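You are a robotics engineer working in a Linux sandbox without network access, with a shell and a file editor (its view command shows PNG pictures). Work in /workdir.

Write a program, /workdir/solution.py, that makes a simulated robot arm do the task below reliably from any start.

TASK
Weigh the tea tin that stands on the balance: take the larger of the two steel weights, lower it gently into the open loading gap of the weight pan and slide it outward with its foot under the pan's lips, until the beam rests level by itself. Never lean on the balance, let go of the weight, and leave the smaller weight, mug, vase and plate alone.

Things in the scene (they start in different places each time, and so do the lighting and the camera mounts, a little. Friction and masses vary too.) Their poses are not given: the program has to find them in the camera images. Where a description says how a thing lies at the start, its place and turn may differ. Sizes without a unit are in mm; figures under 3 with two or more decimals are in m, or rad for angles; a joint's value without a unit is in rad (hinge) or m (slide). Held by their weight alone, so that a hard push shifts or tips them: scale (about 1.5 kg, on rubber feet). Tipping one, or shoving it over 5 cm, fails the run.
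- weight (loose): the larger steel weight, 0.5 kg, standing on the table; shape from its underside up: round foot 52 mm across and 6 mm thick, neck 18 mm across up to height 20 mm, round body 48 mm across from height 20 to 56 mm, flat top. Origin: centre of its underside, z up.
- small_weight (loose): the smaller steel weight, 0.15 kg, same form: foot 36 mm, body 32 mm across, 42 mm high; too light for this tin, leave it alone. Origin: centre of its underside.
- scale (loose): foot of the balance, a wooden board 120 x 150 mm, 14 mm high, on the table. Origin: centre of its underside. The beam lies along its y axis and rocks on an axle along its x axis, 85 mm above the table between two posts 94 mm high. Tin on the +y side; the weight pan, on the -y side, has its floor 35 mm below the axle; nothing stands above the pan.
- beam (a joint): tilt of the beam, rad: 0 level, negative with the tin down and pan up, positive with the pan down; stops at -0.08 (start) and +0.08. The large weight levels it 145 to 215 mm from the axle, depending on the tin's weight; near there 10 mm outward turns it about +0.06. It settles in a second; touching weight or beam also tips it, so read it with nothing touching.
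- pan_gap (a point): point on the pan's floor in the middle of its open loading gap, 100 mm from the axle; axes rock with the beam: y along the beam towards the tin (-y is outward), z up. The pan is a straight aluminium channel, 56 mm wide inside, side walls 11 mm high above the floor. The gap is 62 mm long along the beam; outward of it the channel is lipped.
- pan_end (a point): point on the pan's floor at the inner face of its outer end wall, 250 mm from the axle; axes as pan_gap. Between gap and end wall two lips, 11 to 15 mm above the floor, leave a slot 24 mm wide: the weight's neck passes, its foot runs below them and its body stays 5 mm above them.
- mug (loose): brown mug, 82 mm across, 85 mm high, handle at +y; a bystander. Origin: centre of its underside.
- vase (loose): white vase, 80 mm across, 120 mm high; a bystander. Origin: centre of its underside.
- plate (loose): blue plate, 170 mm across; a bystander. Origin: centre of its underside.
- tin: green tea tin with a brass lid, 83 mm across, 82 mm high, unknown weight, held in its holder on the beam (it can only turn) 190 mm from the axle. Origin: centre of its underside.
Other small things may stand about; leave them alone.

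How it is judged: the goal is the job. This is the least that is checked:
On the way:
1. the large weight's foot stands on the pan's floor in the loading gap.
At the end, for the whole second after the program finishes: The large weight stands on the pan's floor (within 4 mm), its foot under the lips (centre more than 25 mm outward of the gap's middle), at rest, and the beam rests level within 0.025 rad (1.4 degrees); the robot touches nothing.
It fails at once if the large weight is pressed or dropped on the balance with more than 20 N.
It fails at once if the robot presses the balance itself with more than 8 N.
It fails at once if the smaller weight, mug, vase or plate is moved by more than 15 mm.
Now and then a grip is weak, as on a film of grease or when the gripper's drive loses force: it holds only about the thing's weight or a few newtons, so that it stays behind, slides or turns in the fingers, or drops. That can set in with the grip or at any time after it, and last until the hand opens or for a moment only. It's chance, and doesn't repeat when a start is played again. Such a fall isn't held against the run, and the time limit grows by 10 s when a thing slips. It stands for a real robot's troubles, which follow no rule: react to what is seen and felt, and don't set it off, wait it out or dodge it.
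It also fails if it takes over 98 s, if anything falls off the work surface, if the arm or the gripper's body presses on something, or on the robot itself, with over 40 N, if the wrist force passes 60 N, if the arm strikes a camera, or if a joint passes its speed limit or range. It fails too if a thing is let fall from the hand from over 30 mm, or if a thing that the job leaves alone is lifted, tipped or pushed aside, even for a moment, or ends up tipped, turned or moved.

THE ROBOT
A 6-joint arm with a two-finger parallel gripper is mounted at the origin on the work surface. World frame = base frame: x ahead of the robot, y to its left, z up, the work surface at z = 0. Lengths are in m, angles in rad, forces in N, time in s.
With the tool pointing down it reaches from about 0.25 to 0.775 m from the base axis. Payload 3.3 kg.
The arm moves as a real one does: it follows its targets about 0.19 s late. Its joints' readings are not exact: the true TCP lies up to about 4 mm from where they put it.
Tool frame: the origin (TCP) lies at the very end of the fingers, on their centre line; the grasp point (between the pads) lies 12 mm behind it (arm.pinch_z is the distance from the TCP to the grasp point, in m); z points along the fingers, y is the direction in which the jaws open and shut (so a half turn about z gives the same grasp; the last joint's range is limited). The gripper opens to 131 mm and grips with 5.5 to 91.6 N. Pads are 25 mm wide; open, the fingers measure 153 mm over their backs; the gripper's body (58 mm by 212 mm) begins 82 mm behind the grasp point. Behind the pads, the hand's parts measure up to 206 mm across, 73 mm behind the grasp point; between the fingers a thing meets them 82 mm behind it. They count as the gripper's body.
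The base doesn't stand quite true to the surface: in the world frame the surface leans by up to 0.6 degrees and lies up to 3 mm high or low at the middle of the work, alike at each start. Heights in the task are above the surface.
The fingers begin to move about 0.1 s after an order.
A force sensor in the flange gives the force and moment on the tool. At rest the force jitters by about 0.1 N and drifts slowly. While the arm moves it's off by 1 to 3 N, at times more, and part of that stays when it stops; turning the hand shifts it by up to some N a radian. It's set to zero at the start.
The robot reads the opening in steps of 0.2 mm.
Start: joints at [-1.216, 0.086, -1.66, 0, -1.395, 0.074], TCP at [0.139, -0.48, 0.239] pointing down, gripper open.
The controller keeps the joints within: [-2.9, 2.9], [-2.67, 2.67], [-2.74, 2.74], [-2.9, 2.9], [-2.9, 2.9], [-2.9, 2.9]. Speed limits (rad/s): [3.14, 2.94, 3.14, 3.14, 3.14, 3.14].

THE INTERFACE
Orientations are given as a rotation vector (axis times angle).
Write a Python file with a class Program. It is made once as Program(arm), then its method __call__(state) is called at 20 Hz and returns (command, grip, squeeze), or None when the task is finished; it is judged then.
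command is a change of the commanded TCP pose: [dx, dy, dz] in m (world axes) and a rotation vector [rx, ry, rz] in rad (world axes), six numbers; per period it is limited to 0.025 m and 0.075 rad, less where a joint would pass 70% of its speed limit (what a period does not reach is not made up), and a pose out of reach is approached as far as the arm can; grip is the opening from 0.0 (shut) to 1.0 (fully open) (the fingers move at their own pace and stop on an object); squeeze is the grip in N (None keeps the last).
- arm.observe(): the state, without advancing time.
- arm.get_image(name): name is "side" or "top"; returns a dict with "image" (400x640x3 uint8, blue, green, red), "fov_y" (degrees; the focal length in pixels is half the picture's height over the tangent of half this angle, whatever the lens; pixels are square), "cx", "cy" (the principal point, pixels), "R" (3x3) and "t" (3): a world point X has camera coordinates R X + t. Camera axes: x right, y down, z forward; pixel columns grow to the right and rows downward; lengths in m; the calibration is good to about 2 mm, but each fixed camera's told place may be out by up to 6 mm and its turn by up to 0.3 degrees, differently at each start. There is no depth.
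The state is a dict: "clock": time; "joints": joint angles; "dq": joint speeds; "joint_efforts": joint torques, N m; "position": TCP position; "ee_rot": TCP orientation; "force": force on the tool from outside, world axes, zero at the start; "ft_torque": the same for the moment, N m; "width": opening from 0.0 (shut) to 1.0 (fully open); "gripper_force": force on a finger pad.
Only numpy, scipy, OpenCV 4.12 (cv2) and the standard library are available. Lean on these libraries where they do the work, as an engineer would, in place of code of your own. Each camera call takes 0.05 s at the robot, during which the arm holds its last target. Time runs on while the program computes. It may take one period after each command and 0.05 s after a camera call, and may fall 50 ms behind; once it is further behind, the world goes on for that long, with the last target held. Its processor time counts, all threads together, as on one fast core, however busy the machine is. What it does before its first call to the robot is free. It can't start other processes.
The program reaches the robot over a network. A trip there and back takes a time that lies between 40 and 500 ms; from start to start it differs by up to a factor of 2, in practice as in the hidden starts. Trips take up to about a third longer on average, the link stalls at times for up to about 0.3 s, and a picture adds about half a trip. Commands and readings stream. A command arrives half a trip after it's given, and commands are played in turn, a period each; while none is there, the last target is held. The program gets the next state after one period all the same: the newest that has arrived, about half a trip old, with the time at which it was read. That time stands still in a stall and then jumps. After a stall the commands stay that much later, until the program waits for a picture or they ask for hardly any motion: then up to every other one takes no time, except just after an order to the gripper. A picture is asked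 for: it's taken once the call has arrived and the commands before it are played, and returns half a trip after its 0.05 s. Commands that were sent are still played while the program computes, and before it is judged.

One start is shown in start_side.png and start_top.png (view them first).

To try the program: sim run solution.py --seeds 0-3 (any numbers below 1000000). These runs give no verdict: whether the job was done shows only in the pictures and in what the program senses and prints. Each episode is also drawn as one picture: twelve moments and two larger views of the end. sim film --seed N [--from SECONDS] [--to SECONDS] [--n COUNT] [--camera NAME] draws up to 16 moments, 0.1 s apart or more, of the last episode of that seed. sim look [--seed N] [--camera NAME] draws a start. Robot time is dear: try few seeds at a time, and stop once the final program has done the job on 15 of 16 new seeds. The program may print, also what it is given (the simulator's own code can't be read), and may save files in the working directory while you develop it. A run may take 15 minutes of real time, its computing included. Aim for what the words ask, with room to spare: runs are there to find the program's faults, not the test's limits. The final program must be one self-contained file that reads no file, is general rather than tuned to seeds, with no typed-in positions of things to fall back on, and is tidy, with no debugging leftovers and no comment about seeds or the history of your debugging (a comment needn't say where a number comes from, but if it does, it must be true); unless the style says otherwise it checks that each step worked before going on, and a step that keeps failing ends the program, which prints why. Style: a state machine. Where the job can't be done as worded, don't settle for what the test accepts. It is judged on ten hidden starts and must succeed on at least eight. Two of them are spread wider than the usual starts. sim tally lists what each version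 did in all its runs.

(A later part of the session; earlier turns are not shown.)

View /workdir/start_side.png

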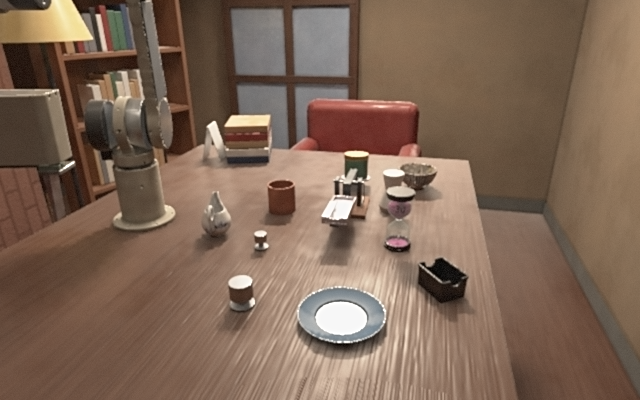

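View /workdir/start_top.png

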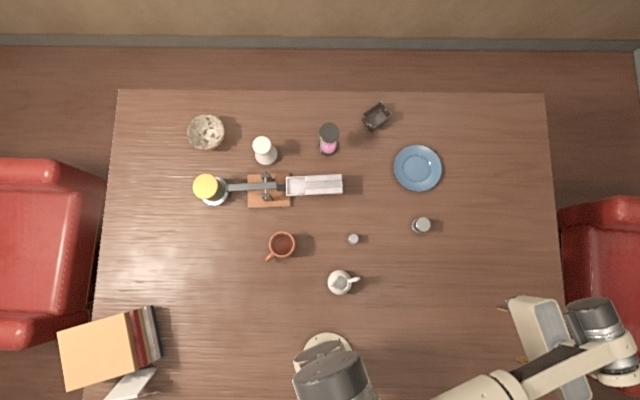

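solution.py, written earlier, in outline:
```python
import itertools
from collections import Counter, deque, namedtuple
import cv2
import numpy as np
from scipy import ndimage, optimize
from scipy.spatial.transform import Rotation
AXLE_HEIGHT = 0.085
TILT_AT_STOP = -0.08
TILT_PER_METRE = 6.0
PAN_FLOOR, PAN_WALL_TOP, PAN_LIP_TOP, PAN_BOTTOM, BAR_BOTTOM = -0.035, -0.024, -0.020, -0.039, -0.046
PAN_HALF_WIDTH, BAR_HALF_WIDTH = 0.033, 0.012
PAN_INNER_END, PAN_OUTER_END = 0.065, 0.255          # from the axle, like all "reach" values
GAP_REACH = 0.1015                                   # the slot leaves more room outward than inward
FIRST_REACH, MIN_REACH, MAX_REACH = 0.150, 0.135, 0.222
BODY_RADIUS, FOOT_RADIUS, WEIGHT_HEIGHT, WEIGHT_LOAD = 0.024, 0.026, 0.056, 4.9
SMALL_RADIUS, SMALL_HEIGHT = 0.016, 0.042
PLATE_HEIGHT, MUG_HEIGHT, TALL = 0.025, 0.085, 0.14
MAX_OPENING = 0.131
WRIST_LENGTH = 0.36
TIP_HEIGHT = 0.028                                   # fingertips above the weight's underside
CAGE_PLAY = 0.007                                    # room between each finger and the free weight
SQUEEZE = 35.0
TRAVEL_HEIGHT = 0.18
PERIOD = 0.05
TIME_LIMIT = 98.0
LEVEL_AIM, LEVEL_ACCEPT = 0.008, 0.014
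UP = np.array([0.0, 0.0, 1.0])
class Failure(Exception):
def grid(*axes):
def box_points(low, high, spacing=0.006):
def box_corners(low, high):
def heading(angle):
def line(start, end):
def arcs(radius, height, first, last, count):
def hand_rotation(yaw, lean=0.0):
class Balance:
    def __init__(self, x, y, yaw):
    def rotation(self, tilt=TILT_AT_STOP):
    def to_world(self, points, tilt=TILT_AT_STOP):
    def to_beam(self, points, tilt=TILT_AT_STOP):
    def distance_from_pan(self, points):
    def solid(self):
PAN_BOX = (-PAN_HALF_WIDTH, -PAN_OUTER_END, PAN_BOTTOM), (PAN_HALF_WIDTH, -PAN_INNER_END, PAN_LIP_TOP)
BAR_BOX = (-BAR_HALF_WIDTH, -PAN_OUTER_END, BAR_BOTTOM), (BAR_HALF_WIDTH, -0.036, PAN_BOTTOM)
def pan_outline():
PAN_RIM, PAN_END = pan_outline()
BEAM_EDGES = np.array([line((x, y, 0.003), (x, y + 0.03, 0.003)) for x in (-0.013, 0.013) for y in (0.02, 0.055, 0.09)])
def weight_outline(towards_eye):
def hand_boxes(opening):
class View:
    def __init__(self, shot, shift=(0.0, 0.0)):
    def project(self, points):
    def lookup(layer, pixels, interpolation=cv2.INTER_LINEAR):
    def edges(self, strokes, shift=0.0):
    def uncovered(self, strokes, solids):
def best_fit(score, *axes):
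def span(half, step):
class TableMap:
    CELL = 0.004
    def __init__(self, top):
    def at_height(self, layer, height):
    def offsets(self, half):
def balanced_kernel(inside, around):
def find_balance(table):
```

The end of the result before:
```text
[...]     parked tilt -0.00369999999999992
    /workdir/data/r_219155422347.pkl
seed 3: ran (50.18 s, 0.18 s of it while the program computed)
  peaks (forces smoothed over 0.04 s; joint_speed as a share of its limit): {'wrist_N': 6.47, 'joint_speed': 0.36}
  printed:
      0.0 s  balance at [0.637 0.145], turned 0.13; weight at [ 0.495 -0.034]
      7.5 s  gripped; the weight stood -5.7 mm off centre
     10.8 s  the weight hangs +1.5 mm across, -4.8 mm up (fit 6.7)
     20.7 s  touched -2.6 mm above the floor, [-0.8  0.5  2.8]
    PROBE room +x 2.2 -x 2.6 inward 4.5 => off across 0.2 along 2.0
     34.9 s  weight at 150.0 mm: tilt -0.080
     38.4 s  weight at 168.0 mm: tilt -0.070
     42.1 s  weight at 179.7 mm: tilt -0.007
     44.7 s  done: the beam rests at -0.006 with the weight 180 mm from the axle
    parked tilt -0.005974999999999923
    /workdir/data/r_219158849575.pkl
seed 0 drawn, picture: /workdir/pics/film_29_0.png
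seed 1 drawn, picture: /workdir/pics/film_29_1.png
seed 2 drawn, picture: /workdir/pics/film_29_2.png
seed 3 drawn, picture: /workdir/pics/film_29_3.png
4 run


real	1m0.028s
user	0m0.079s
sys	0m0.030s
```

```bash
cd /workdir; cat > held.py <<'E'
import pickle,sys
from solution import *
L=[]
for k in map(int,sys.argv[1:]):
    d=pickle.load(open(f'data/r{k}.pkl','rb')); b=Balance(*d['bal']); row=[]
    for p in d['pics']:
        if p['step'] in('aim','lower') and len(row)<3:
            side=View(p['shot'],d['shift']); R=Rotation.from_quat(p['rot']); tip=p['st']['position']-p['bias']; un=tip+R.apply([0,0,TIP_HEIGHT])
            nf=tip+R.apply(box_corners(*hand_boxes(.048)[0]))
            o,q=weight_offset(side,un,b.rotation(),[nf],np.arange(-.03,.01,.0015))
            tr=None
            if 'probe' in d['extra']:
                c,out,h=d['extra']['probe']; nom=b.to_beam(c-p['bias']); tr=np.array([(out[1]-out[0])/2-nom[0]*1e3,-(6.5-out[2]),h[2]*1e3]).round(1)
            print(k,p['step'],(o*1e3).round(1),round(q,1),'truth across/along/up',tr)
            c=side.project(un).astype(int);Z=7
            im=cv2.resize(p['shot']['image'][c[1]-40:c[1]+22,c[0]-22:c[0]+22],None,fx=Z,fy=Z,interpolation=cv2.INTER_CUBIC)
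            M=b.rotation(); ol=weight_outline(M.inv().apply(side.eye-un))@M.as_matrix().T+un; ol=ol[side.uncovered(ol,[nf])]+M.apply([o[0],0,o[1]])
            for u in (side.project(ol)-c+[22.5,40.5]).reshape(-1,2)*Z: cv2.circle(im,tuple(u.astype(int)),1,(0,0,255),-1)
            cv2.putText(im,str(k),(5,20),0,.7,(0,255,0),2); row.append(im)
    L+=row
L+=[L[0]*0]*(-len(L)%6)
cv2.imwrite('z.png',np.vstack([np.hstack(L[i:i+6]) for i in range(0,len(L),6)]))
E
python3 held.py 0 1 2 3; cat > lg.py <<'E'
import pickle,sys,numpy as np
d=pickle.load(open(f'data/r{sys.argv[1]}.pkl','rb'))
for l in d['log']:
    if float(sys.argv[2])<=l['clock']<=float(sys.argv[3]): print(l['step'],'%.2f'%l['clock'],'w%.1f gf%.1f'%(l['width']*131,l['gripper_force']),(l['position']*1e3).round(1),((l['cmd']-l['position'])*1e3).round(1),l['force'].round(1),l['ft_torque'].round(2),'%.3f'%abs(l['dq']).max())
E
python3 lg.py 0 18.9 21.2; python3 lg.py 2 18.2 19.8
```

View /workdir/z.png

View /workdir/pics/film_29_1.png

```text
0 aim [4.  1.5] 6.8 truth across/along/up None
0 lower [1.6 1.5] 6.7 truth across/along/up None
0 lower [ 0.4 -1.2] 6.3 truth across/along/up None
1 aim [2.3 0.9] 4.7 truth across/along/up [ 1.  -1.  -0.8]
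1 lower [ 1.8 -1.7] 6.0 truth across/along/up [ 1.  -1.  -0.8]
1 lower [ 2.  -1.8] 5.4 truth across/along/up [ 1.  -1.  -0.8]
2 aim [-1.9  3.6] 5.8 truth across/along/up [-0.6 -2.   0.4]
2 lower [ 6.7 -8.2] 6.0 truth across/along/up [-0.6 -2.   0.4]
2 lower [ 3.6 -2. ] 5.9 truth across/along/up [-0.6 -2.   0.4]
3 aim [ 1.5 -4.8] 6.7 truth across/along/up [ 1.7 -2.  -2.1]
3 lower [  0.2 -19.4] 7.6 truth across/along/up [ 1.7 -2.  -2.1]
3 lower [-0.4 -9.6] 7.4 truth across/along/up [ 1.7 -2.  -2.1]
lower 18.90 w47.3 gf35.0 [577.6 -32.4  92.7] [-0.1  0.  -2.6] [-6.4 -3.7 -5.2] [ 0.01 -0.09  0.06] 0.010
lower 18.93 w47.3 gf35.0 [577.6 -32.4  92.5] [-0.1  0.  -2.6] [-6.3 -3.6 -5.2] [ 0.   -0.1   0.06] 0.010
lower 18.99 w47.3 gf35.0 [577.6 -32.4  92.2] [-0.1  0.  -2.6] [-6.5 -4.1 -5.2] [-0.01 -0.09  0.06] 0.009
lower 19.05 w47.3 gf35.0 [577.6 -32.5  91.9] [-0.1  0.  -2.5] [-6.  -4.1 -5. ] [ 0.   -0.13  0.06] 0.010
lower 19.09 w47.3 gf35.0 [577.6 -32.5  91.7] [-0.1  0.  -2.6] [-6.2 -4.1 -5.2] [ 0.   -0.12  0.07] 0.011
lower 19.14 w47.3 gf35.0 [577.6 -32.5  91.5] [-0.1  0.  -2.6] [-6.4 -3.8 -5. ] [-0.   -0.13  0.06] 0.008
lower 19.20 w47.3 gf35.0 [577.6 -32.5  91.2] [-0.1  0.  -2.5] [-6.5 -3.2 -4.8] [ 0.04 -0.12  0.06] 0.010
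lower 19.23 w47.3 gf35.0 [577.6 -32.5  91.1] [-0.1  0.  -2.7] [-6.3 -3.  -4.6] [ 0.04 -0.14  0.05] 0.010
lower 19.30 w47.3 gf35.0 [577.6 -32.6  90.7] [-0.1  0.1 -2.6] [-6.9 -3.2 -5.1] [ 0.03 -0.13  0.07] 0.010
lower 19.33 w47.3 gf35.0 [577.6 -32.7  90.5] [-0.1  0.1 -2.6] [-7.  -3.4 -5.5] [ 0.01 -0.13  0.07] 0.010
lower 19.39 w47.3 gf35.0 [577.6 -32.7  90.2] [-0.1  0.1 -2.6] [-6.8 -3.4 -5.4] [ 0.   -0.13  0.08] 0.011
lower 19.43 w47.3 gf35.0 [577.6 -32.7  90. ] [-0.1  0.1 -2.6] [-6.7 -3.2 -5.2] [ 0.   -0.13  0.07] 0.009
lower 19.49 w47.3 gf35.0 [577.6 -32.7  89.7] [-0.1  0.1 -2.5] [-6.3 -3.5 -5.1] [ 0.01 -0.14  0.06] 0.011
lower 19.54 w47.3 gf35.0 [577.6 -32.7  89.5] [-0.1  0.1 -2.4] [-6.2 -3.2 -4.8] [ 0.02 -0.16  0.07] 0.009
lower 19.60 w47.3 gf35.0 [577.6 -32.7  89.2] [-0.1  0.1 -2.2] [-5.8 -2.7 -4.9] [ 0.02 -0.17  0.06] 0.009
lower 19.64 w47.3 gf35.0 [577.6 -32.7  89. ] [-0.1  0.1 -2.2] [-6.1 -2.4 -4.5] [ 0.04 -0.17  0.07] 0.009
lower 19.68 w47.3 gf35.0 [577.6 -32.7  88.8] [-0.1  0.1 -2.1] [-6.3 -2.7 -4.5] [ 0.02 -0.17  0.09] 0.010
lower 19.73 w47.5 gf35.0 [577.6 -32.8  88.6] [-0.1  0.2 -0.5] [-5.9 -2.9 -1.9] [-0.03 -0.22  0.09] 0.012
lower 19.78 w47.3 gf35.0 [577.7 -32.8  88.5] [-0.3  0.3 -0.1] [-6.2 -2.1 -0.9] [ 0.1  -0.06  0.06] 0.002
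lower 19.85 w47.3 gf35.0 [577.8 -32.8  88.5] [-0.3  0.4  0.8] [-7.2 -2.3  0.4] [0.04 0.1  0.05] 0.002
lower 19.89 w47.3 gf35.0 [577.8 -32.8  88.5] [-0.3  0.4  1.9] [-7.6 -2.2  1.8] [-0.01  0.2   0.05] 0.001
lower 19.94 w47.5 gf35.0 [577.8 -32.8  88.4] [-0.3  0.5  2.7] [-8.3 -2.2  3.5] [-0.02  0.34  0.04] 0.002
lower 19.97 w47.3 gf35.0 [577.8 -32.8  88.4] [-0.3  0.6  3.1] [-8.3 -1.9  4.4] [0.07 0.39 0.02] 0.003
lower 20.04 w47.3 gf35.0 [577.8 -32.8  88.3] [-0.3  0.6  3.3] [-8.3 -1.7  5.2] [0.18 0.33 0.03] 0.002
lower 20.10 w47.3 gf35.0 [577.8 -32.8  88.3] [-0.3  0.6  3.2] [-8.2 -1.6  5.5] [0.18 0.3  0.04] 0.000
lower 20.14 w47.3 gf35.0 [577.8 -32.8  88.3] [-0.3  0.6  3.3] [-8.2 -1.7  5.5] [0.19 0.3  0.01] 0.001
lower 20.18 w47.3 gf35.0 [577.8 -32.8  88.3] [-0.3  0.6  3.3] [-7.8 -1.6  5.6] [0.19 0.31 0.03] 0.001
lower 20.24 w47.3 gf35.0 [577.8 -32.8  88.3] [-0.3  0.6  3.2] [-8.1 -1.5  5.6] [0.18 0.3  0.03] 0.001
lower 20.29 w47.3 gf35.0 [577.8 -32.8  88.3] [-0.3  0.6  3.3] [-8.1 -1.6  5.4] [0.17 0.31 0.03] 0.001
lower 20.35 w47.3 gf35.0 [577.8 -32.8  88.3] [-0.3  0.6  3.3] [-8.1 -1.5  5.4] [0.17 0.3  0.02] 0.000
lower 20.38 w47.3 gf35.0 [577.8 -32.8  88.3] [-0.3  0.6  3.3] [-8.1 -1.5  5.4] [0.18 0.3  0.03] 0.001
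lower 20.45 w47.3 gf35.0 [577.8 -32.8  88.3] [-0.3  0.6  3.2] [-6.6 -1.4  5.4] [0.21 0.04 0.02] 0.001
lower 20.49 w47.3 gf35.0 [577.8 -32.8  88.3] [-0.3  0.6  3.2] [-6.5 -1.4  5. ] [ 0.21 -0.02  0.03] 0.001
lower 20.55 w47.3 gf35.0 [577.8 -32.8  88.3] [-0.3  0.6  3.3] [-6.1 -1.4  5. ] [ 0.22 -0.08  0.05] 0.000
lower 20.58 w47.3 gf35.0 [577.8 -32.8  88.3] [-0.2  0.6  3.2] [-5.9 -1.2  5.1] [ 0.24 -0.12  0.05] 0.001
lower 20.65 w47.3 gf35.0 [577.8 -32.8  88.3] [-0.3  0.6  3.2] [-5.7 -1.3  5.1] [ 0.24 -0.16  0.04] 0.000
lower 20.70 w47.3 gf35.0 [577.8 -32.8  88.3] [-0.3  0.6  3.2] [-5.7 -1.2  5. ] [ 0.24 -0.16  0.04] 0.001
lower 20.74 w47.3 gf35.0 [577.8 -32.8  88.3] [-0.2  0.6  3.2] [-5.8 -1.4  4.9] [ 0.25 -0.16  0.03] 0.001
lower 20.80 w47.3 gf35.0 [577.8 -32.8  88.3] [-0.2  0.6  3.2] [-5.6 -1.4  5. ] [ 0.24 -0.18  0.04] 0.001
lower 20.84 w47.3 gf35.0 [577.8 -32.8  88.3] [-0.2  0.6  3.2] [-5.5 -1.4  5.1] [ 0.25 -0.17  0.05] 0.001
lower 20.89 w47.3 gf35.0 [577.8 -32.8  88.3] [-0.2  0.6  3.2] [-5.7 -1.5  5.1] [ 0.24 -0.16  0.04] 0.000
lower 20.94 w47.3 gf35.0 [577.8 -32.8  88.3] [-0.3  0.6  3.2] [-5.6 -1.4  5.1] [ 0.24 -0.16  0.05] 0.002
lower 20.98 w47.3 gf35.0 [577.8 -32.8  88.3] [-0.2  0.6  3.2] [-5.6 -1.3  5. ] [ 0.26 -0.17  0.06] 0.000
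lower 21.03 w47.3 gf35.0 [577.8 -32.8  88.3] [-0.2  0.6  3.2] [-5.6 -1.3  5.1] [ 0.24 -0.16  0.06] 0.001
lower 21.09 w47.3 gf35.0 [577.8 -32.8  88.3] [-0.2  0.6  3.2] [-5.5 -1.3  5.1] [ 0.24 -0.17  0.04] 0.000
lower 21.15 w47.3 gf35.0 [577.8 -32.8  88.3] [-0.2  0.6  3.2] [-5.5 -1.2  5. ] [ 0.25 -0.18  0.04] 0.001
lower 21.20 w47.3 gf35.0 [577.8 -32.8  88.3] [-0.3  0.6  3.2] [-5.6 -1.2  5.1] [ 0.25 -0.16  0.04] 0.002
lower 18.23 w47.3 gf35.0 [451.8  62.8  88. ] [-0.   0.  -2.7] [ 0.3  2.1 -4.1] [ 0.15 -0.06 -0.  ] 0.010
lower 18.28 w47.3 gf35.0 [451.8  62.8  87.8] [-0.   0.  -2.6] [ 0.2  2.4 -4. ] [ 0.13 -0.05 -0.01] 0.010
lower 18.33 w47.3 gf35.0 [451.8  62.8  87.5] [-0.   0.  -2.5] [ 0.1  2.4 -4.3] [ 0.13 -0.07 -0.  ] 0.010
lower 18.38 w47.3 gf35.0 [451.8  62.8  87.3] [-0.   0.  -2.4] [ 0.2  2.2 -4. ] [ 0.14 -0.05 -0.01] 0.011
lower 18.43 w47.3 gf35.0 [451.8  62.7  87. ] [-0.   0.  -2.3] [-0.2  2.6 -4. ] [ 0.15 -0.06 -0.01] 0.012
lower 18.48 w47.3 gf35.0 [451.9  62.6  86.8] [-0.   0.1 -2.2] [-0.2  2.5 -4.5] [ 0.14 -0.06 -0.01] 0.013
lower 18.53 w47.3 gf35.0 [451.9  62.6  86.5] [-0.1  0.1 -2.1] [-0.2  2.4 -4.9] [ 0.14 -0.06 -0.01] 0.011
lower 18.58 w47.3 gf35.0 [451.9  62.6  86.3] [-0.1  0.2 -2. ] [-0.4  2.6 -4.6] [ 0.15 -0.07 -0.01] 0.011
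lower 18.63 w47.3 gf35.0 [451.9  62.6  86.1] [-0.1  0.2 -1.9] [-0.3  2.4 -4.9] [ 0.15 -0.05 -0.01] 0.011
lower 18.68 w47.3 gf35.0 [451.8  62.5  85.9] [-0.   0.2 -1.9] [ 0.1  2.1 -3.9] [ 0.16 -0.04 -0.01] 0.007
lower 18.73 w47.3 gf35.0 [451.9  62.5  85.8] [-0.1  0.3 -0.5] [-0.6  2.4 -0.7] [ 0.08  0.1  -0.03] 0.001
lower 18.78 w47.3 gf35.0 [451.9  62.5  85.8] [-0.1  0.3 -0.2] [-1.   2.4  0.4] [ 0.04  0.19 -0.04] 0.002
lower 18.83 w47.3 gf35.0 [452.   62.6  85.7] [-0.1  0.3  0.7] [-1.1  2.4  1.6] [-0.    0.25 -0.04] 0.006
lower 18.88 w47.3 gf35.0 [452.1  62.5  85.7] [-0.2  0.4  1.8] [-1.6  2.9  2.6] [ 0.09  0.33 -0.05] 0.007
lower 18.93 w47.3 gf35.0 [452.2  62.6  85.7] [-0.4  0.5  2.7] [-1.7  2.7  3.4] [ 0.07  0.35 -0.03] 0.007
lower 18.97 w47.3 gf35.0 [452.2  62.6  85.6] [-0.4  0.5  3.2] [-2.   2.9  3.6] [ 0.1   0.41 -0.04] 0.006
lower 18.97 w47.3 gf35.0 [452.2  62.6  85.6] [-0.4  0.5  3.2] [-2.   2.9  3.6] [ 0.1   0.41 -0.04] 0.006
lower 18.97 w47.3 gf35.0 [452.2  62.6  85.6] [-0.4  0.5  3.2] [-2.   2.9  3.6] [ 0.1   0.41 -0.04] 0.006
lower 18.97 w47.3 gf35.0 [452.2  62.6  85.6] [-0.4  0.5  3.2] [-2.   2.9  3.6] [ 0.1   0.41 -0.04] 0.006
lower 19.18 w47.3 gf35.0 [452.3  62.6  85.4] [-0.4  0.5  3.4] [-2.1  3.1  4.9] [ 0.3   0.34 -0.04] 0.001
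lower 19.23 w47.3 gf35.0 [452.3  62.6  85.4] [-0.4  0.5  3.4] [-1.8  2.9  4.8] [ 0.28  0.34 -0.03] 0.001
lower 19.28 w47.3 gf35.0 [452.3  62.6  85.4] [-0.4  0.5  3.4] [-2.1  3.2  4.7] [ 0.28  0.34 -0.04] 0.001
lower 19.33 w47.3 gf35.0 [452.2  62.6  85.4] [-0.3  0.5  3.3] [1.2 4.  5.1] [ 0.55 -0.29 -0.02] 0.009
lower 19.38 w47.3 gf35.0 [451.9  62.4  85.4] [-0.   0.6  3.3] [2.1 3.6 3.5] [ 0.5  -0.38 -0.01] 0.033
lower 19.43 w47.3 gf35.0 [451.2  62.2  85.6] [0.6 0.8 3.1] [1.6 3.6 3.3] [ 0.39 -0.34  0.01] 0.042
lower 19.48 w47.3 gf35.0 [450.6  62.   85.9] [1.2 1.  2.9] [ 0.   2.4 -5.2] [ 0.18 -0.11 -0.  ] 0.042
lower 19.53 w47.3 gf35.0 [450.1  61.9  86.1] [1.8 1.2 2.6] [-0.4  1.9 -5.4] [ 0.14 -0.03 -0.01] 0.025
lower 19.57 w47.3 gf35.0 [449.9  61.8  86.3] [1.9 1.3 2.5] [-0.7  2.2 -5.6] [ 0.17 -0.05 -0.01] 0.010
lower 19.62 w47.3 gf35.0 [450.   61.8  86.5] [1.9 1.3 2.2] [-0.7  1.9 -5.5] [ 0.17 -0.07 -0.01] 0.011
lower 19.68 w47.3 gf35.0 [450.1  61.8  86.9] [1.8 1.2 1.8] [-0.7  1.7 -5.5] [ 0.16 -0.06 -0.02] 0.011
lower 19.73 w47.3 gf35.0 [450.4  61.9  87.4] [1.5 1.2 1.4] [-0.5  1.5 -5.1] [ 0.17 -0.06  0.  ] 0.014
lower 19.78 w47.3 gf35.0 [450.8  62.   87.8] [1.1 1.  0.9] [-0.   1.6 -5. ] [ 0.17 -0.07 -0.  ] 0.015
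```

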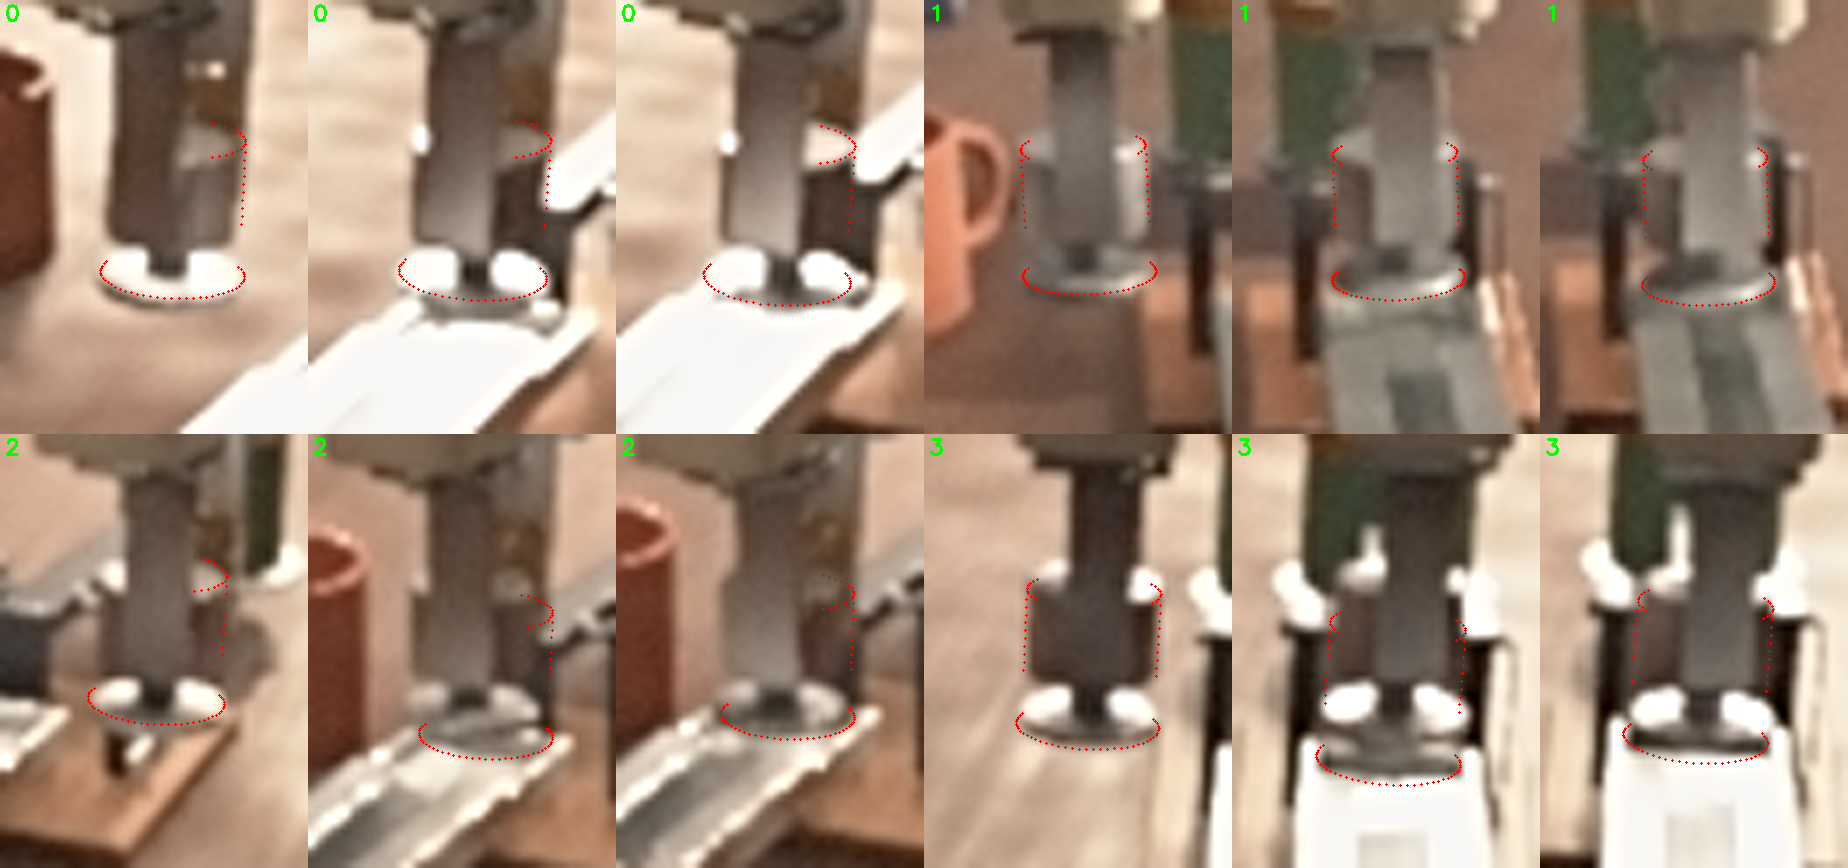

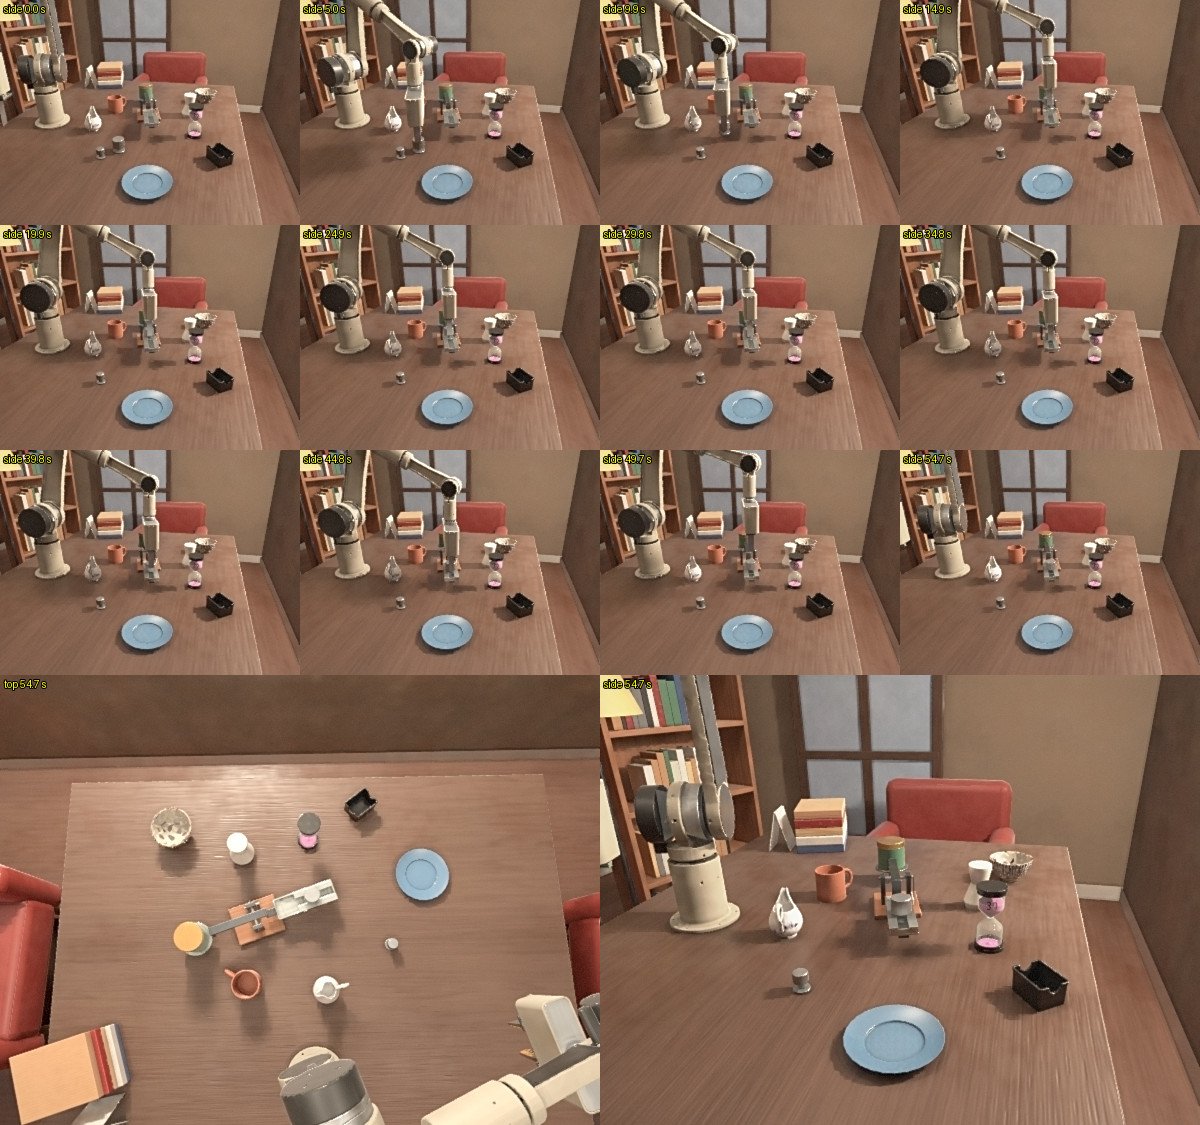

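```bash
cd /workdir; python3 - <<'E'
import pickle,numpy as np
np.set_printoptions(suppress=True,linewidth=200)
d=pickle.load(open('data/r0.pkl','rb'))
for l in d['log'][::2]:
    if 19.3<=l['clock']: print('%.2f'%l['clock'],(l['position']*1e3).round(2),(l['cmd']*1e3).round(1),l['force'].round(1),l['joint_efforts'].round(1))
d=pickle.load(open('data/r1.pkl','rb'))
for l in d['log'][::2]:
    if 19.6<=l['clock']<22.5 or 28<l['clock']<34 or 41<l['clock']<43: print(l['step'],'%.2f'%l['clock'],'%.1f'%(l['width']*131),(l['position']*1e3).round(2),((l['cmd']-l['position'])*1e3).round(1),l['force'].round(1),l['ft_torque'].round(2),l['joint_efforts'][:3].round(1))
E
```

```text
19.33 [577.58 -32.66  90.52] [577.5 -32.6  87.9] [-7.  -3.4 -5.5] [ -6.9 -21.4  11.9  -2.7   1.3   0.3]
19.43 [577.58 -32.68  90.03] [577.5 -32.6  87.4] [-6.7 -3.2 -5.2] [ -6.8 -21.4  11.9  -2.6   1.3   0.3]
19.54 [577.58 -32.72  89.49] [577.5 -32.6  87.1] [-6.2 -3.2 -4.8] [ -6.9 -21.4  11.9  -2.6   1.3   0.4]
19.64 [577.58 -32.75  88.99] [577.5 -32.6  86.8] [-6.1 -2.4 -4.5] [ -6.9 -21.4  11.9  -2.6   1.2   0.3]
19.73 [577.62 -32.77  88.58] [577.5 -32.5  88.1] [-5.9 -2.9 -1.9] [ -6.8 -20.9  11.3  -2.5   1.2   0.4]
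19.85 [577.77 -32.81  88.5 ] [577.5 -32.4  89.3] [-7.2 -2.3  0.4] [ -7.1 -18.8  10.1  -2.5   1.6   0.4]
19.94 [577.81 -32.81  88.45] [577.5 -32.3  91.2] [-8.3 -2.2  3.5] [ -7.3 -17.4   9.   -2.5   2.    0.4]
20.04 [577.83 -32.81  88.3 ] [577.5 -32.3  91.6] [-8.3 -1.7  5.2] [ -7.3 -17.9   9.5  -2.3   1.8   0.4]
20.14 [577.83 -32.83  88.3 ] [577.5 -32.3  91.6] [-8.2 -1.7  5.5] [ -6.9 -22.2  10.7  -2.3   1.    0.4]
20.24 [577.84 -32.83  88.3 ] [577.5 -32.3  91.6] [-8.1 -1.5  5.6] [ -6.4 -28.9  13.5  -2.3  -0.5   0.3]
20.35 [577.83 -32.83  88.29] [577.5 -32.3  91.6] [-8.1 -1.5  5.4] [ -6.  -33.1  15.5  -2.2  -2.    0.4]
20.45 [577.79 -32.84  88.31] [577.5 -32.3  91.6] [-6.6 -1.4  5.4] [ -6.  -34.3  16.2  -2.2  -2.4   0.3]
20.55 [577.77 -32.84  88.3 ] [577.5 -32.3  91.6] [-6.1 -1.4  5. ] [ -6.  -34.7  16.5  -2.1  -2.7   0.3]
20.65 [577.77 -32.83  88.32] [577.5 -32.3  91.6] [-5.7 -1.3  5.1] [ -6.  -34.8  16.5  -2.1  -2.7   0.3]
20.74 [577.76 -32.83  88.3 ] [577.5 -32.3  91.6] [-5.8 -1.4  4.9] [ -6.  -34.9  16.6  -2.1  -2.7   0.3]
20.84 [577.76 -32.83  88.31] [577.5 -32.3  91.6] [-5.5 -1.4  5.1] [ -6.  -34.9  16.6  -2.   -2.8   0.3]
20.94 [577.78 -32.84  88.32] [577.5 -32.3  91.6] [-5.6 -1.4  5.1] [ -6.  -35.   16.6  -2.2  -2.8   0.3]
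21.03 [577.77 -32.83  88.31] [577.5 -32.3  91.6] [-5.6 -1.3  5.1] [ -5.9 -34.8  16.6  -2.1  -2.8   0.3]
21.15 [577.76 -32.83  88.31] [577.5 -32.3  91.6] [-5.5 -1.2  5. ] [ -6.  -35.   16.6  -2.1  -2.8   0.3]
21.24 [577.78 -32.83  88.32] [577.5 -32.3  91.6] [-5.7 -1.4  5. ] [ -6.  -34.9  16.6  -2.1  -2.8   0.3]
21.35 [577.76 -32.84  88.31] [577.5 -32.3  91.6] [-5.7 -1.4  5. ] [ -5.9 -35.   16.6  -2.1  -2.8   0.3]
21.45 [577.77 -32.83  88.32] [577.5 -32.3  91.6] [-5.5 -1.3  5.1] [ -6.  -34.9  16.6  -2.2  -2.8   0.3]
21.54 [577.77 -32.84  88.32] [577.5 -32.3  91.6] [-5.6 -1.3  5.1] [ -6.  -34.9  16.6  -2.2  -2.7   0.3]
21.64 [577.78 -32.84  88.33] [577.5 -32.3  91.6] [-5.7 -1.2  5. ] [ -6.  -35.   16.6  -2.1  -2.8   0.3]
21.72 [577.77 -32.82  88.32] [577.5 -32.3  91.6] [-5.4 -1.2  5.1] [ -6.  -34.9  16.6  -2.1  -2.7   0.2]
21.83 [577.77 -32.83  88.31] [577.5 -32.3  91.6] [-5.7 -1.1  5.1] [ -5.9 -34.9  16.6  -2.1  -2.8   0.3]
21.94 [577.77 -32.83  88.31] [577.5 -32.3  91.6] [-5.7 -1.2  5.1] [ -6.  -34.9  16.6  -2.2  -2.8   0.2]
22.04 [577.76 -32.83  88.31] [577.5 -32.3  91.6] [-5.6 -1.2  5. ] [ -6.  -34.9  16.6  -2.2  -2.7   0.3]
22.15 [577.78 -32.82  88.32] [577.5 -32.3  91.6] [-5.8 -1.1  5. ] [ -5.9 -34.9  16.5  -2.1  -2.8   0.3]
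22.15 [577.78 -32.82  88.32] [577.5 -32.3  91.6] [-5.8 -1.1  5. ] [ -5.9 -34.9  16.5  -2.1  -2.8   0.3]
22.15 [577.78 -32.82  88.32] [577.5 -32.3  91.6] [-5.8 -1.1  5. ] [ -5.9 -34.9  16.5  -2.1  -2.8   0.3]
22.45 [577.77 -32.83  88.31] [577.5 -32.3  91.6] [-5.6 -1.2  5.1] [ -6.  -34.9  16.6  -2.2  -2.8   0.3]
22.54 [577.77 -32.83  88.31] [577.5 -32.3  91.6] [-5.5 -1.4  5. ] [ -6.  -34.9  16.6  -2.1  -2.8   0.3]
lower 19.67 47.3 [500.83  78.53  87.72] [-0.   0.1 -1.5] [ 0.9  7.7 -4.8] [0.21 0.03 0.13] [ -6.9 -15.1  12.5]
lower 19.77 47.3 [500.82  78.51  87.41] [ 0.   0.1 -1.5] [ 1.   7.4 -5.2] [0.2  0.04 0.12] [ -6.9 -15.1  12.5]
lower 19.87 47.3 [500.82  78.49  87.11] [ 0.   0.1 -1.5] [ 1.1  7.5 -5.3] [0.23 0.05 0.12] [ -6.9 -15.1  12.5]
lower 19.97 47.3 [500.93  78.37  86.95] [-0.1  0.3 -0.5] [ 0.6  8.2 -1.8] [0.21 0.15 0.12] [ -7.1 -14.   11.9]
lower 20.07 47.3 [501.07  78.39  86.92] [-0.3  0.4  0.7] [-0.5  7.8  0.1] [0.12 0.23 0.1 ] [ -7.2 -12.7  11.2]
lower 20.17 47.3 [501.21  78.4   86.85] [-0.5  0.5  2.7] [-0.6  8.3  2. ] [0.1  0.32 0.1 ] [ -7.4 -12.3  10.5]
lower 20.27 47.3 [501.22  78.4   86.83] [-0.5  0.5  3.1] [-0.6  8.3  2.3] [0.09 0.3  0.1 ] [ -7.1 -16.   11.4]
lower 20.37 47.3 [501.22  78.41  86.83] [-0.5  0.5  3.1] [-0.5  8.   2.2] [0.11 0.31 0.1 ] [ -6.5 -23.7  13.6]
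lower 20.48 47.3 [501.17  78.38  86.85] [-0.4  0.5  3.1] [1.5 8.6 1.9] [ 0.23 -0.11  0.13] [ -5.8 -33.6  16.9]
lower 20.57 47.3 [500.4   78.12  86.86] [0.3 0.8 3. ] [2.1 8.2 1.7] [ 0.19 -0.19  0.16] [ -5.4 -39.1  19.2]
lower 20.67 47.3 [499.65  77.87  87.19] [1.1 1.  2.7] [ 2.2  7.6 -4.8] [ 0.31 -0.19  0.16] [ -4.9 -41.3  21.6]
lower 20.77 47.3 [499.4   77.77  87.76] [1.3 1.1 2.1] [ 1.7  7.5 -4.5] [ 0.3  -0.19  0.14] [ -4.5 -40.9  24. ]
lower 20.86 47.3 [499.41  77.76  88.36] [1.3 1.2 1.6] [ 1.5  7.5 -5.5] [ 0.29 -0.14  0.16] [ -4.  -40.2  25.7]
lower 20.97 47.3 [499.73  77.84  89.19] [1.  1.1 0.7] [ 1.1  7.8 -5. ] [0.2  0.06 0.13] [ -3.4 -40.2  25.3]
lower 21.07 47.3 [500.23  77.98  89.74] [0.5 0.9 0.2] [ 1.1  7.6 -4.9] [0.22 0.03 0.13] [ -2.9 -40.4  25.3]
lower 21.18 47.3 [500.55  78.07  90.05] [ 0.2  0.8 -0.1] [ 1.6  7.7 -5.6] [0.21 0.05 0.11] [ -2.3 -40.6  25.3]
lower 21.27 47.3 [500.68  78.12  90.19] [ 0.   0.8 -0.3] [ 1.6  7.8 -5.6] [0.23 0.06 0.14] [ -1.9 -40.7  25.4]
lower 21.36 47.3 [500.77  78.14  90.27] [ 0.3  0.9 -0.4] [ 1.3  7.9 -5.5] [0.22 0.05 0.14] [ -1.4 -40.7  25.4]
lower 21.48 47.3 [500.82  78.16  90.33] [ 0.7  1.  -0.4] [ 1.3  8.  -5.1] [0.22 0.05 0.13] [ -0.8 -40.6  25.4]
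lower 21.57 47.3 [500.85  78.31  90.36] [ 1.   1.  -0.4] [ 1.3  7.7 -5.2] [0.22 0.05 0.13] [ -0.3 -39.3  25.7]
lower 21.68 47.3 [501.19  78.48  90.63] [ 1.1  0.9 -0.7] [ 1.1  7.8 -5.1] [0.23 0.05 0.14] [  0.3 -35.4  25.7]
lower 21.77 47.3 [501.71  78.63  91.02] [ 0.9  0.9 -1.1] [ 1.4  8.  -5. ] [0.22 0.05 0.14] [  1.  -31.   25.5]
lower 21.87 47.3 [502.11  78.73  91.49] [ 0.9  0.9 -1.6] [ 1.   8.1 -4.7] [0.22 0.06 0.13] [  1.6 -24.7  25.5]
lower 21.98 47.3 [502.71  78.9   91.98] [ 0.7  0.9 -2.1] [ 0.3  7.8 -5.9] [0.22 0.07 0.13] [  2.3 -16.1  25.6]
lower 22.07 47.3 [503.21  79.04  92.24] [ 0.5  0.9 -2.3] [ 1.6  8.2 -5.2] [0.22 0.05 0.15] [  2.9 -12.5  25.3]
lower 22.17 47.3 [503.49  79.2   91.74] [ 0.7  0.9 -1.8] [ 1.2  8.4 -5.3] [0.22 0.06 0.12] [  3.7 -14.6  25.4]
lower 22.27 47.3 [503.36  79.23  91.01] [ 1.2  1.  -1.1] [ 1.5  7.9 -5.2] [0.2  0.07 0.13] [  4.5 -15.7  25.6]
lower 22.38 47.3 [503.67  79.32  90.58] [ 1.2  1.  -0.7] [ 0.9  7.8 -4.8] [0.2  0.07 0.13] [  5.3 -15.7  25.5]
lower 22.47 47.3 [503.85  79.35  90.42] [ 1.4  1.1 -0.5] [ 0.2  7.9 -4.6] [0.16 0.2  0.12] [  6.1 -15.6  25.9]
lower 28.07 47.1 [499.82  78.26  89.45] [ 1.   0.4 -2.5] [ 1.7  8.6 -4.7] [0.22 0.03 0.15] [ -6.9 -13.3  21.3]
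lower 28.17 47.1 [499.61  78.12  88.71] [ 1.2  0.6 -1.8] [ 1.1  8.7 -5.3] [0.21 0.1  0.15] [ -6.8 -15.5  20.6]
lower 28.27 47.1 [500.3   78.33  88.07] [ 0.5  0.4 -1.1] [ 1.6  7.8 -5.2] [0.22 0.04 0.13] [ -6.9 -15.9  19.8]
let_go 28.35 47.1 [500.55  78.41  87.86] [ 0.2  0.3 -0.9] [ 1.9  8.1 -5.1] [0.22 0.04 0.13] [ -6.9 -15.5  19.4]
let_go 28.47 47.1 [500.84  78.51  87.76] [-0.   0.2 -0.8] [ 1.7  7.8 -4.9] [0.21 0.04 0.14] [ -6.9 -15.2  18.7]
let_go 28.57 47.1 [500.97  78.55  87.71] [-0.2  0.1 -0.8] [ 1.4  7.7 -5.2] [0.21 0.05 0.13] [ -6.8 -15.1  18.1]
let_go 28.65 57.1 [501.03  78.56  87.77] [-0.2  0.1 -0.8] [ 1.3  8.  -0. ] [0.14 0.03 0.14] [ -6.9 -14.7  17.6]
let_go 28.77 61.5 [501.15  78.61  87.75] [-0.3  0.1 -0.8] [ 1.6  8.  -0.2] [0.13 0.05 0.13] [ -6.9 -14.4  16.9]
let_go 28.87 61.9 [501.25  78.64  87.75] [-0.4  0.  -0.8] [ 1.5  7.9 -0.4] [0.13 0.04 0.14] [ -6.9 -14.1  16.3]
slide 28.97 62.1 [501.25  78.63  87.75] [-0.3 -0.4 -0.8] [ 1.5  7.9 -0.5] [0.13 0.04 0.14] [ -6.9 -13.8  15.7]
slide 29.07 62.1 [501.24  78.63  87.74] [ 0.4 -2.5 -0.6] [ 1.5  8.1 -0.5] [0.13 0.06 0.15] [ -6.9 -13.5  15.1]
slide 29.17 62.1 [501.25  78.64  87.75] [ 0.9 -3.9 -0.5] [ 1.5  8.  -0.4] [0.12 0.04 0.14] [ -7.1 -13.2  14.5]
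slide 29.27 62.1 [501.28  78.43  87.75] [ 0.9 -3.9 -0.5] [ 1.2  8.1 -0.5] [0.15 0.03 0.13] [ -8.1 -12.3  14.5]
slide 29.37 62.1 [501.47  77.19  87.76] [ 0.9 -3.3 -0.4] [0.8 8.8 0. ] [0.15 0.03 0.15] [ -7.4 -11.1  15.4]
slide 29.46 62.1 [501.62  75.71  87.52] [ 1.1 -2.8 -0.1] [1.3 8.2 0. ] [0.11 0.03 0.14] [ -6.4 -12.9  16.5]
slide 29.56 62.1 [501.69  74.68  87.31] [ 1.5 -3.1  0.2] [2.  8.9 0.3] [0.14 0.04 0.15] [ -6.6 -13.2  17.5]
slide 29.67 62.1 [501.77  73.97  87.24] [ 1.9 -4.   0.4] [1.9 8.7 0.1] [0.13 0.03 0.14] [ -7.2 -12.8  19. ]
slide 29.77 62.1 [501.87  73.18  87.19] [ 2.5 -5.   0.6] [ 0.6  8.4 -0.3] [0.13 0.05 0.14] [ -7.4 -12.6  20.8]
slide 29.86 62.1 [501.97  72.18  87.09] [ 3.1 -6.1  0.9] [1.5 8.5 0.1] [0.13 0.04 0.13] [ -7.4 -12.6  23.1]
slide 29.97 62.1 [502.38  70.74  87.12] [ 3.4 -7.   1.1] [ 0.7 10.2 -0.7] [0.36 0.13 0.14] [ -8.1 -12.8  24.1]
slide 30.07 62.1 [503.32  69.21  87.48] [ 3.3 -7.9  0.9] [ 0.   9.5 -0.7] [0.31 0.12 0.15] [ -7.9 -13.4  23.9]
slide 30.17 62.1 [504.36  67.37  87.9 ] [ 3.1 -8.7  0.7] [ 0.3  9.8 -1.5] [0.32 0.12 0.16] [ -7.8 -13.4  23.9]
slide 30.27 62.1 [505.37  65.27  88.28] [ 3.  -9.3  0.6] [ 1.1 10.  -1.6] [0.31 0.11 0.14] [ -7.8 -13.3  23.9]
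slide 30.37 62.1 [506.32  62.97  88.57] [ 3.  -9.7  0.5] [ 1.3 10.  -1. ] [0.32 0.1  0.16] [ -7.8 -13.3  23.9]
slide 30.47 62.1 [507.29  60.5   88.82] [  3.  -10.1   0.5] [ 1.5 10.1 -1.7] [0.31 0.1  0.16] [ -7.9 -13.3  23.9]
slide 30.57 62.1 [508.26  57.9   89.06] [  2.9 -10.3   0.5] [ 1.2  9.4 -1.7] [0.32 0.11 0.14] [ -7.8 -13.4  24. ]
slide 30.66 62.1 [509.19  55.45  89.28] [  2.9 -10.6   0.5] [ 0.5  9.9 -1.3] [0.28 0.08 0.16] [ -7.8 -13.4  24. ]
slide 30.77 62.1 [510.33  52.48  89.57] [  2.7 -10.3   0.4] [-0.4 10.2 -1.6] [0.31 0.1  0.17] [ -7.7 -13.5  23.9]
slide 30.87 62.1 [510.99  49.61  89.83] [  2.9 -10.    0.4] [ 0.6  8.8 -0.9] [0.31 0.09 0.13] [ -7.7 -13.5  23.9]
slide 30.97 62.1 [511.76  46.77  90.07] [ 2.9 -9.6  0.4] [ 1.3  9.2 -1.6] [0.3  0.09 0.14] [ -7.6 -13.5  23.9]
slide 31.07 62.1 [512.58  44.    90.32] [ 2.9 -9.2  0.3] [ 0.8  9.7 -1.2] [0.31 0.1  0.14] [ -7.7 -13.5  23.9]
slide 31.17 62.1 [513.4   41.31  90.54] [ 2.8 -8.6  0.3] [ 0.3  9.7 -0.9] [0.33 0.1  0.13] [ -7.6 -13.5  23.8]
slide 31.27 62.1 [514.22  38.75  90.77] [ 2.6 -7.9  0.2] [ 1.   9.4 -0.3] [0.34 0.11 0.14] [ -7.6 -13.5  23.7]
slide 31.38 62.1 [515.03  36.29  90.98] [ 2.3 -7.   0.1] [0.7 9.4 0.1] [0.35 0.12 0.14] [ -7.6 -13.5  23.7]
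slide 31.47 62.1 [515.7   34.24  91.15] [ 2.1 -6.3  0.1] [0.5 9.6 0.1] [0.34 0.1  0.13] [ -7.5 -13.4  23.6]
slide 31.57 62.1 [516.37  32.21  91.32] [ 1.7 -5.2 -0. ] [ 0.1  9.7 -0.1] [0.37 0.11 0.14] [ -7.5 -13.4  23.5]
slide 31.67 62.1 [516.96  30.43  91.48] [ 1.3 -4.  -0.1] [ 0.4 10.  -0.6] [0.39 0.12 0.14] [ -7.4 -13.3  23.5]
slide 31.77 62.1 [517.46  28.92  91.6 ] [ 0.9 -2.7 -0.2] [ 0.4  9.7 -0.3] [0.4  0.14 0.16] [ -7.4 -13.3  23.4]
slide 31.87 62.1 [517.86  27.71  91.71] [ 0.5 -1.5 -0.4] [-0.1 10.   0.8] [0.41 0.14 0.14] [ -7.4 -13.3  23.3]
slide 31.96 62.1 [518.15  26.9   91.79] [-0.  -0.  -0.5] [ 0.3 10.6  0.2] [0.4  0.13 0.16] [ -7.3 -13.3  23.2]
slide 32.08 62.1 [518.32  26.3   91.81] [-1.4  4.2 -0.8] [ 0.3 10.3  0.2] [0.41 0.13 0.16] [ -7.3 -13.4  23.2]
slide 32.17 62.1 [518.36  26.1   91.79] [-2.2  6.7 -1. ] [ 0.3 10.1  0.2] [0.41 0.11 0.15] [ -7.2 -13.4  23.2]
slide 32.27 62.1 [518.36  26.1   91.8 ] [-2.2  6.7 -1. ] [ 0.3 10.1  0.4] [0.41 0.12 0.16] [  0.2 -15.5  21.5]
slide 32.37 62.1 [518.34  26.42  91.79] [-2.2  6.4 -1. ] [ 0.7  8.8 -0.3] [0.1  0.04 0.15] [ 10. -21.  17.]
slide 32.47 62.1 [518.22  28.68  91.78] [-2.1  4.2 -1. ] [0.7 8.4 0.4] [0.14 0.03 0.14] [  7.  -25.9  12.4]
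slide 32.57 62.1 [518.02  30.73  91.73] [-1.9  2.1 -0.9] [ 0.9  8.  -0.3] [0.15 0.03 0.13] [  6.3 -30.    9.6]
slide 32.67 62.1 [517.07  31.71  91.06] [-0.9  1.1 -0.3] [ 1.1  8.1 -0.1] [0.13 0.03 0.13] [  6.7 -34.3  10.8]
read 32.77 62.1 [516.22  32.12  90.45] [-0.1  0.7  0.3] [0.3 8.3 0.5] [0.14 0.04 0.14] [  6.9 -38.4  11.1]
read 32.87 62.1 [515.84  32.33  90.23] [0.3 0.5 0.6] [1.2 8.3 0. ] [0.14 0.03 0.12] [  7.  -40.5  10.9]
read 32.97 62.1 [515.83  32.47  90.57] [0.3 0.4 0.2] [0.8 8.2 0.6] [0.15 0.02 0.13] [  7.1 -38.9  10.8]
read 33.07 62.1 [515.9   32.56  90.96] [ 0.2  0.3 -0.2] [0.5 8.2 0.3] [0.13 0.03 0.14] [  7.1 -38.4  10.6]
read 33.17 62.1 [515.9   32.59  91.12] [ 0.2  0.2 -0.3] [0.5 8.  0.1] [0.13 0.04 0.15] [  7.1 -38.5  10.6]
read 33.27 62.1 [515.88  32.6   91.18] [ 0.2  0.2 -0.4] [ 0.7  7.9 -0. ] [0.15 0.03 0.14] [  7.2 -38.8  10.7]
read 33.37 62.1 [515.87  32.59  91.19] [ 0.3  0.2 -0.4] [0.5 7.9 0.1] [0.11 0.04 0.13] [  7.1 -38.9  10.7]
slide 33.98 62.1 [515.85  32.59  91.21] [ 0.7 -1.2 -0.5] [0.4 8.1 0. ] [0.13 0.04 0.14] [  7.2 -38.9  10.7]
slide 41.15 62.1 [527.5   -1.39  93.41] [-0.3  1.2 -4.1] [1.  8.3 0. ] [0.12 0.03 0.14] [  7.2 -39.7  10.9]
slide 41.26 62.1 [527.52  -1.38  93.41] [-0.8  2.5 -8.7] [ 1.1  8.3 -0.1] [0.14 0.04 0.14] [  4.6 -37.4  11.5]
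slide 41.35 62.1 [527.38  -0.83  93.28] [ -1.    3.1 -12.7] [1.2 8.5 0.9] [0.11 0.04 0.14] [ -9.3 -22.8  15.9]
slide 41.45 62.1 [526.12   1.4   91.67] [  0.1   1.4 -12.8] [-0.   8.1  2.2] [0.15 0.04 0.13] [-11.8  -2.5  25.9]
slide 41.54 62.1 [525.7    2.22  88.18] [ 0.1  1.8 -9.3] [0.2 8.2 1.3] [0.1  0.04 0.14] [-9.  -7.7 25.4]
slide 41.65 62.1 [526.69   2.43  83.57] [-1.7  3.9 -4.7] [ 0.7  8.  -0.4] [ 0.06 -0.01  0.12] [ -5.3 -18.1  22.4]
slide 41.74 62.1 [527.21   2.33  80.66] [-2.6  5.2 -1.7] [1.4 7.3 0.7] [ 0.03 -0.04  0.14] [ -3.5 -22.4  22. ]
slide 41.85 62.1 [526.4    2.99  79.37] [-1.8  4.5 -0.5] [ 0.9  7.1 -0. ] [-0.01 -0.01  0.13] [ -4.2 -19.3  22.5]
slide 41.95 62.1 [525.97   3.89  79.25] [-1.4  3.6 -0.3] [1.2 8.1 0.3] [ 0.03 -0.01  0.12] [  4.4 -23.5  20.1]
slide 42.05 62.1 [525.76   4.32  79.2 ] [-1.2  3.2 -0.3] [1.5 8.3 0.4] [ 0.01 -0.    0.13] [  8.  -27.1  18. ]
slide 42.15 62.1 [525.64   5.19  79.19] [-1.1  2.3 -0.3] [1.3 8.  0.8] [ 0.02 -0.01  0.13] [  7.2 -30.   16.3]
slide 42.24 62.1 [525.55   6.    79.18] [-0.7  0.8 -0.3] [0.7 7.5 0.4] [ 0.02 -0.01  0.12] [  6.9 -32.8  14.9]
slide 42.35 62.1 [525.5    6.59  79.17] [ 0.5 -3.4 -0.3] [1.4 7.  0.6] [-0.16 -0.04  0.13] [  7.5 -36.   13.1]
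slide 42.44 62.1 [525.47   6.88  79.17] [ 1.3 -6.  -0.4] [1.  7.  0.4] [-0.17 -0.05  0.13] [  7.1 -38.3  11.9]
slide 42.55 62.1 [525.44   6.9   79.18] [ 1.4 -6.  -0.4] [1.7 7.3 0.2] [-0.12 -0.11  0.13] [ -1.1 -35.7  13.3]
slide 42.65 62.1 [525.21   6.54  79.17] [ 1.6 -5.7 -0.3] [0.7 8.4 0.3] [ 0.05 -0.01  0.13] [ -9.5 -28.   18.1]
slide 42.75 62.1 [525.02   4.47  79.15] [ 1.8 -3.6 -0.3] [ 0.8  7.7 -0.1] [ 0.02 -0.    0.14] [ -6.6 -21.9  22.5]
slide 42.85 62.1 [525.19   2.67  79.32] [ 1.6 -1.8 -0.5] [ 0.1  7.3 -0.3] [0.01 0.01 0.12] [ -6.3 -16.8  24.1]
slide 42.95 62.1 [526.12   1.7   79.97] [ 0.7 -0.9 -1.2] [0.9 8.2 0.2] [ 0.01 -0.    0.12] [ -6.6 -13.1  23. ]
```

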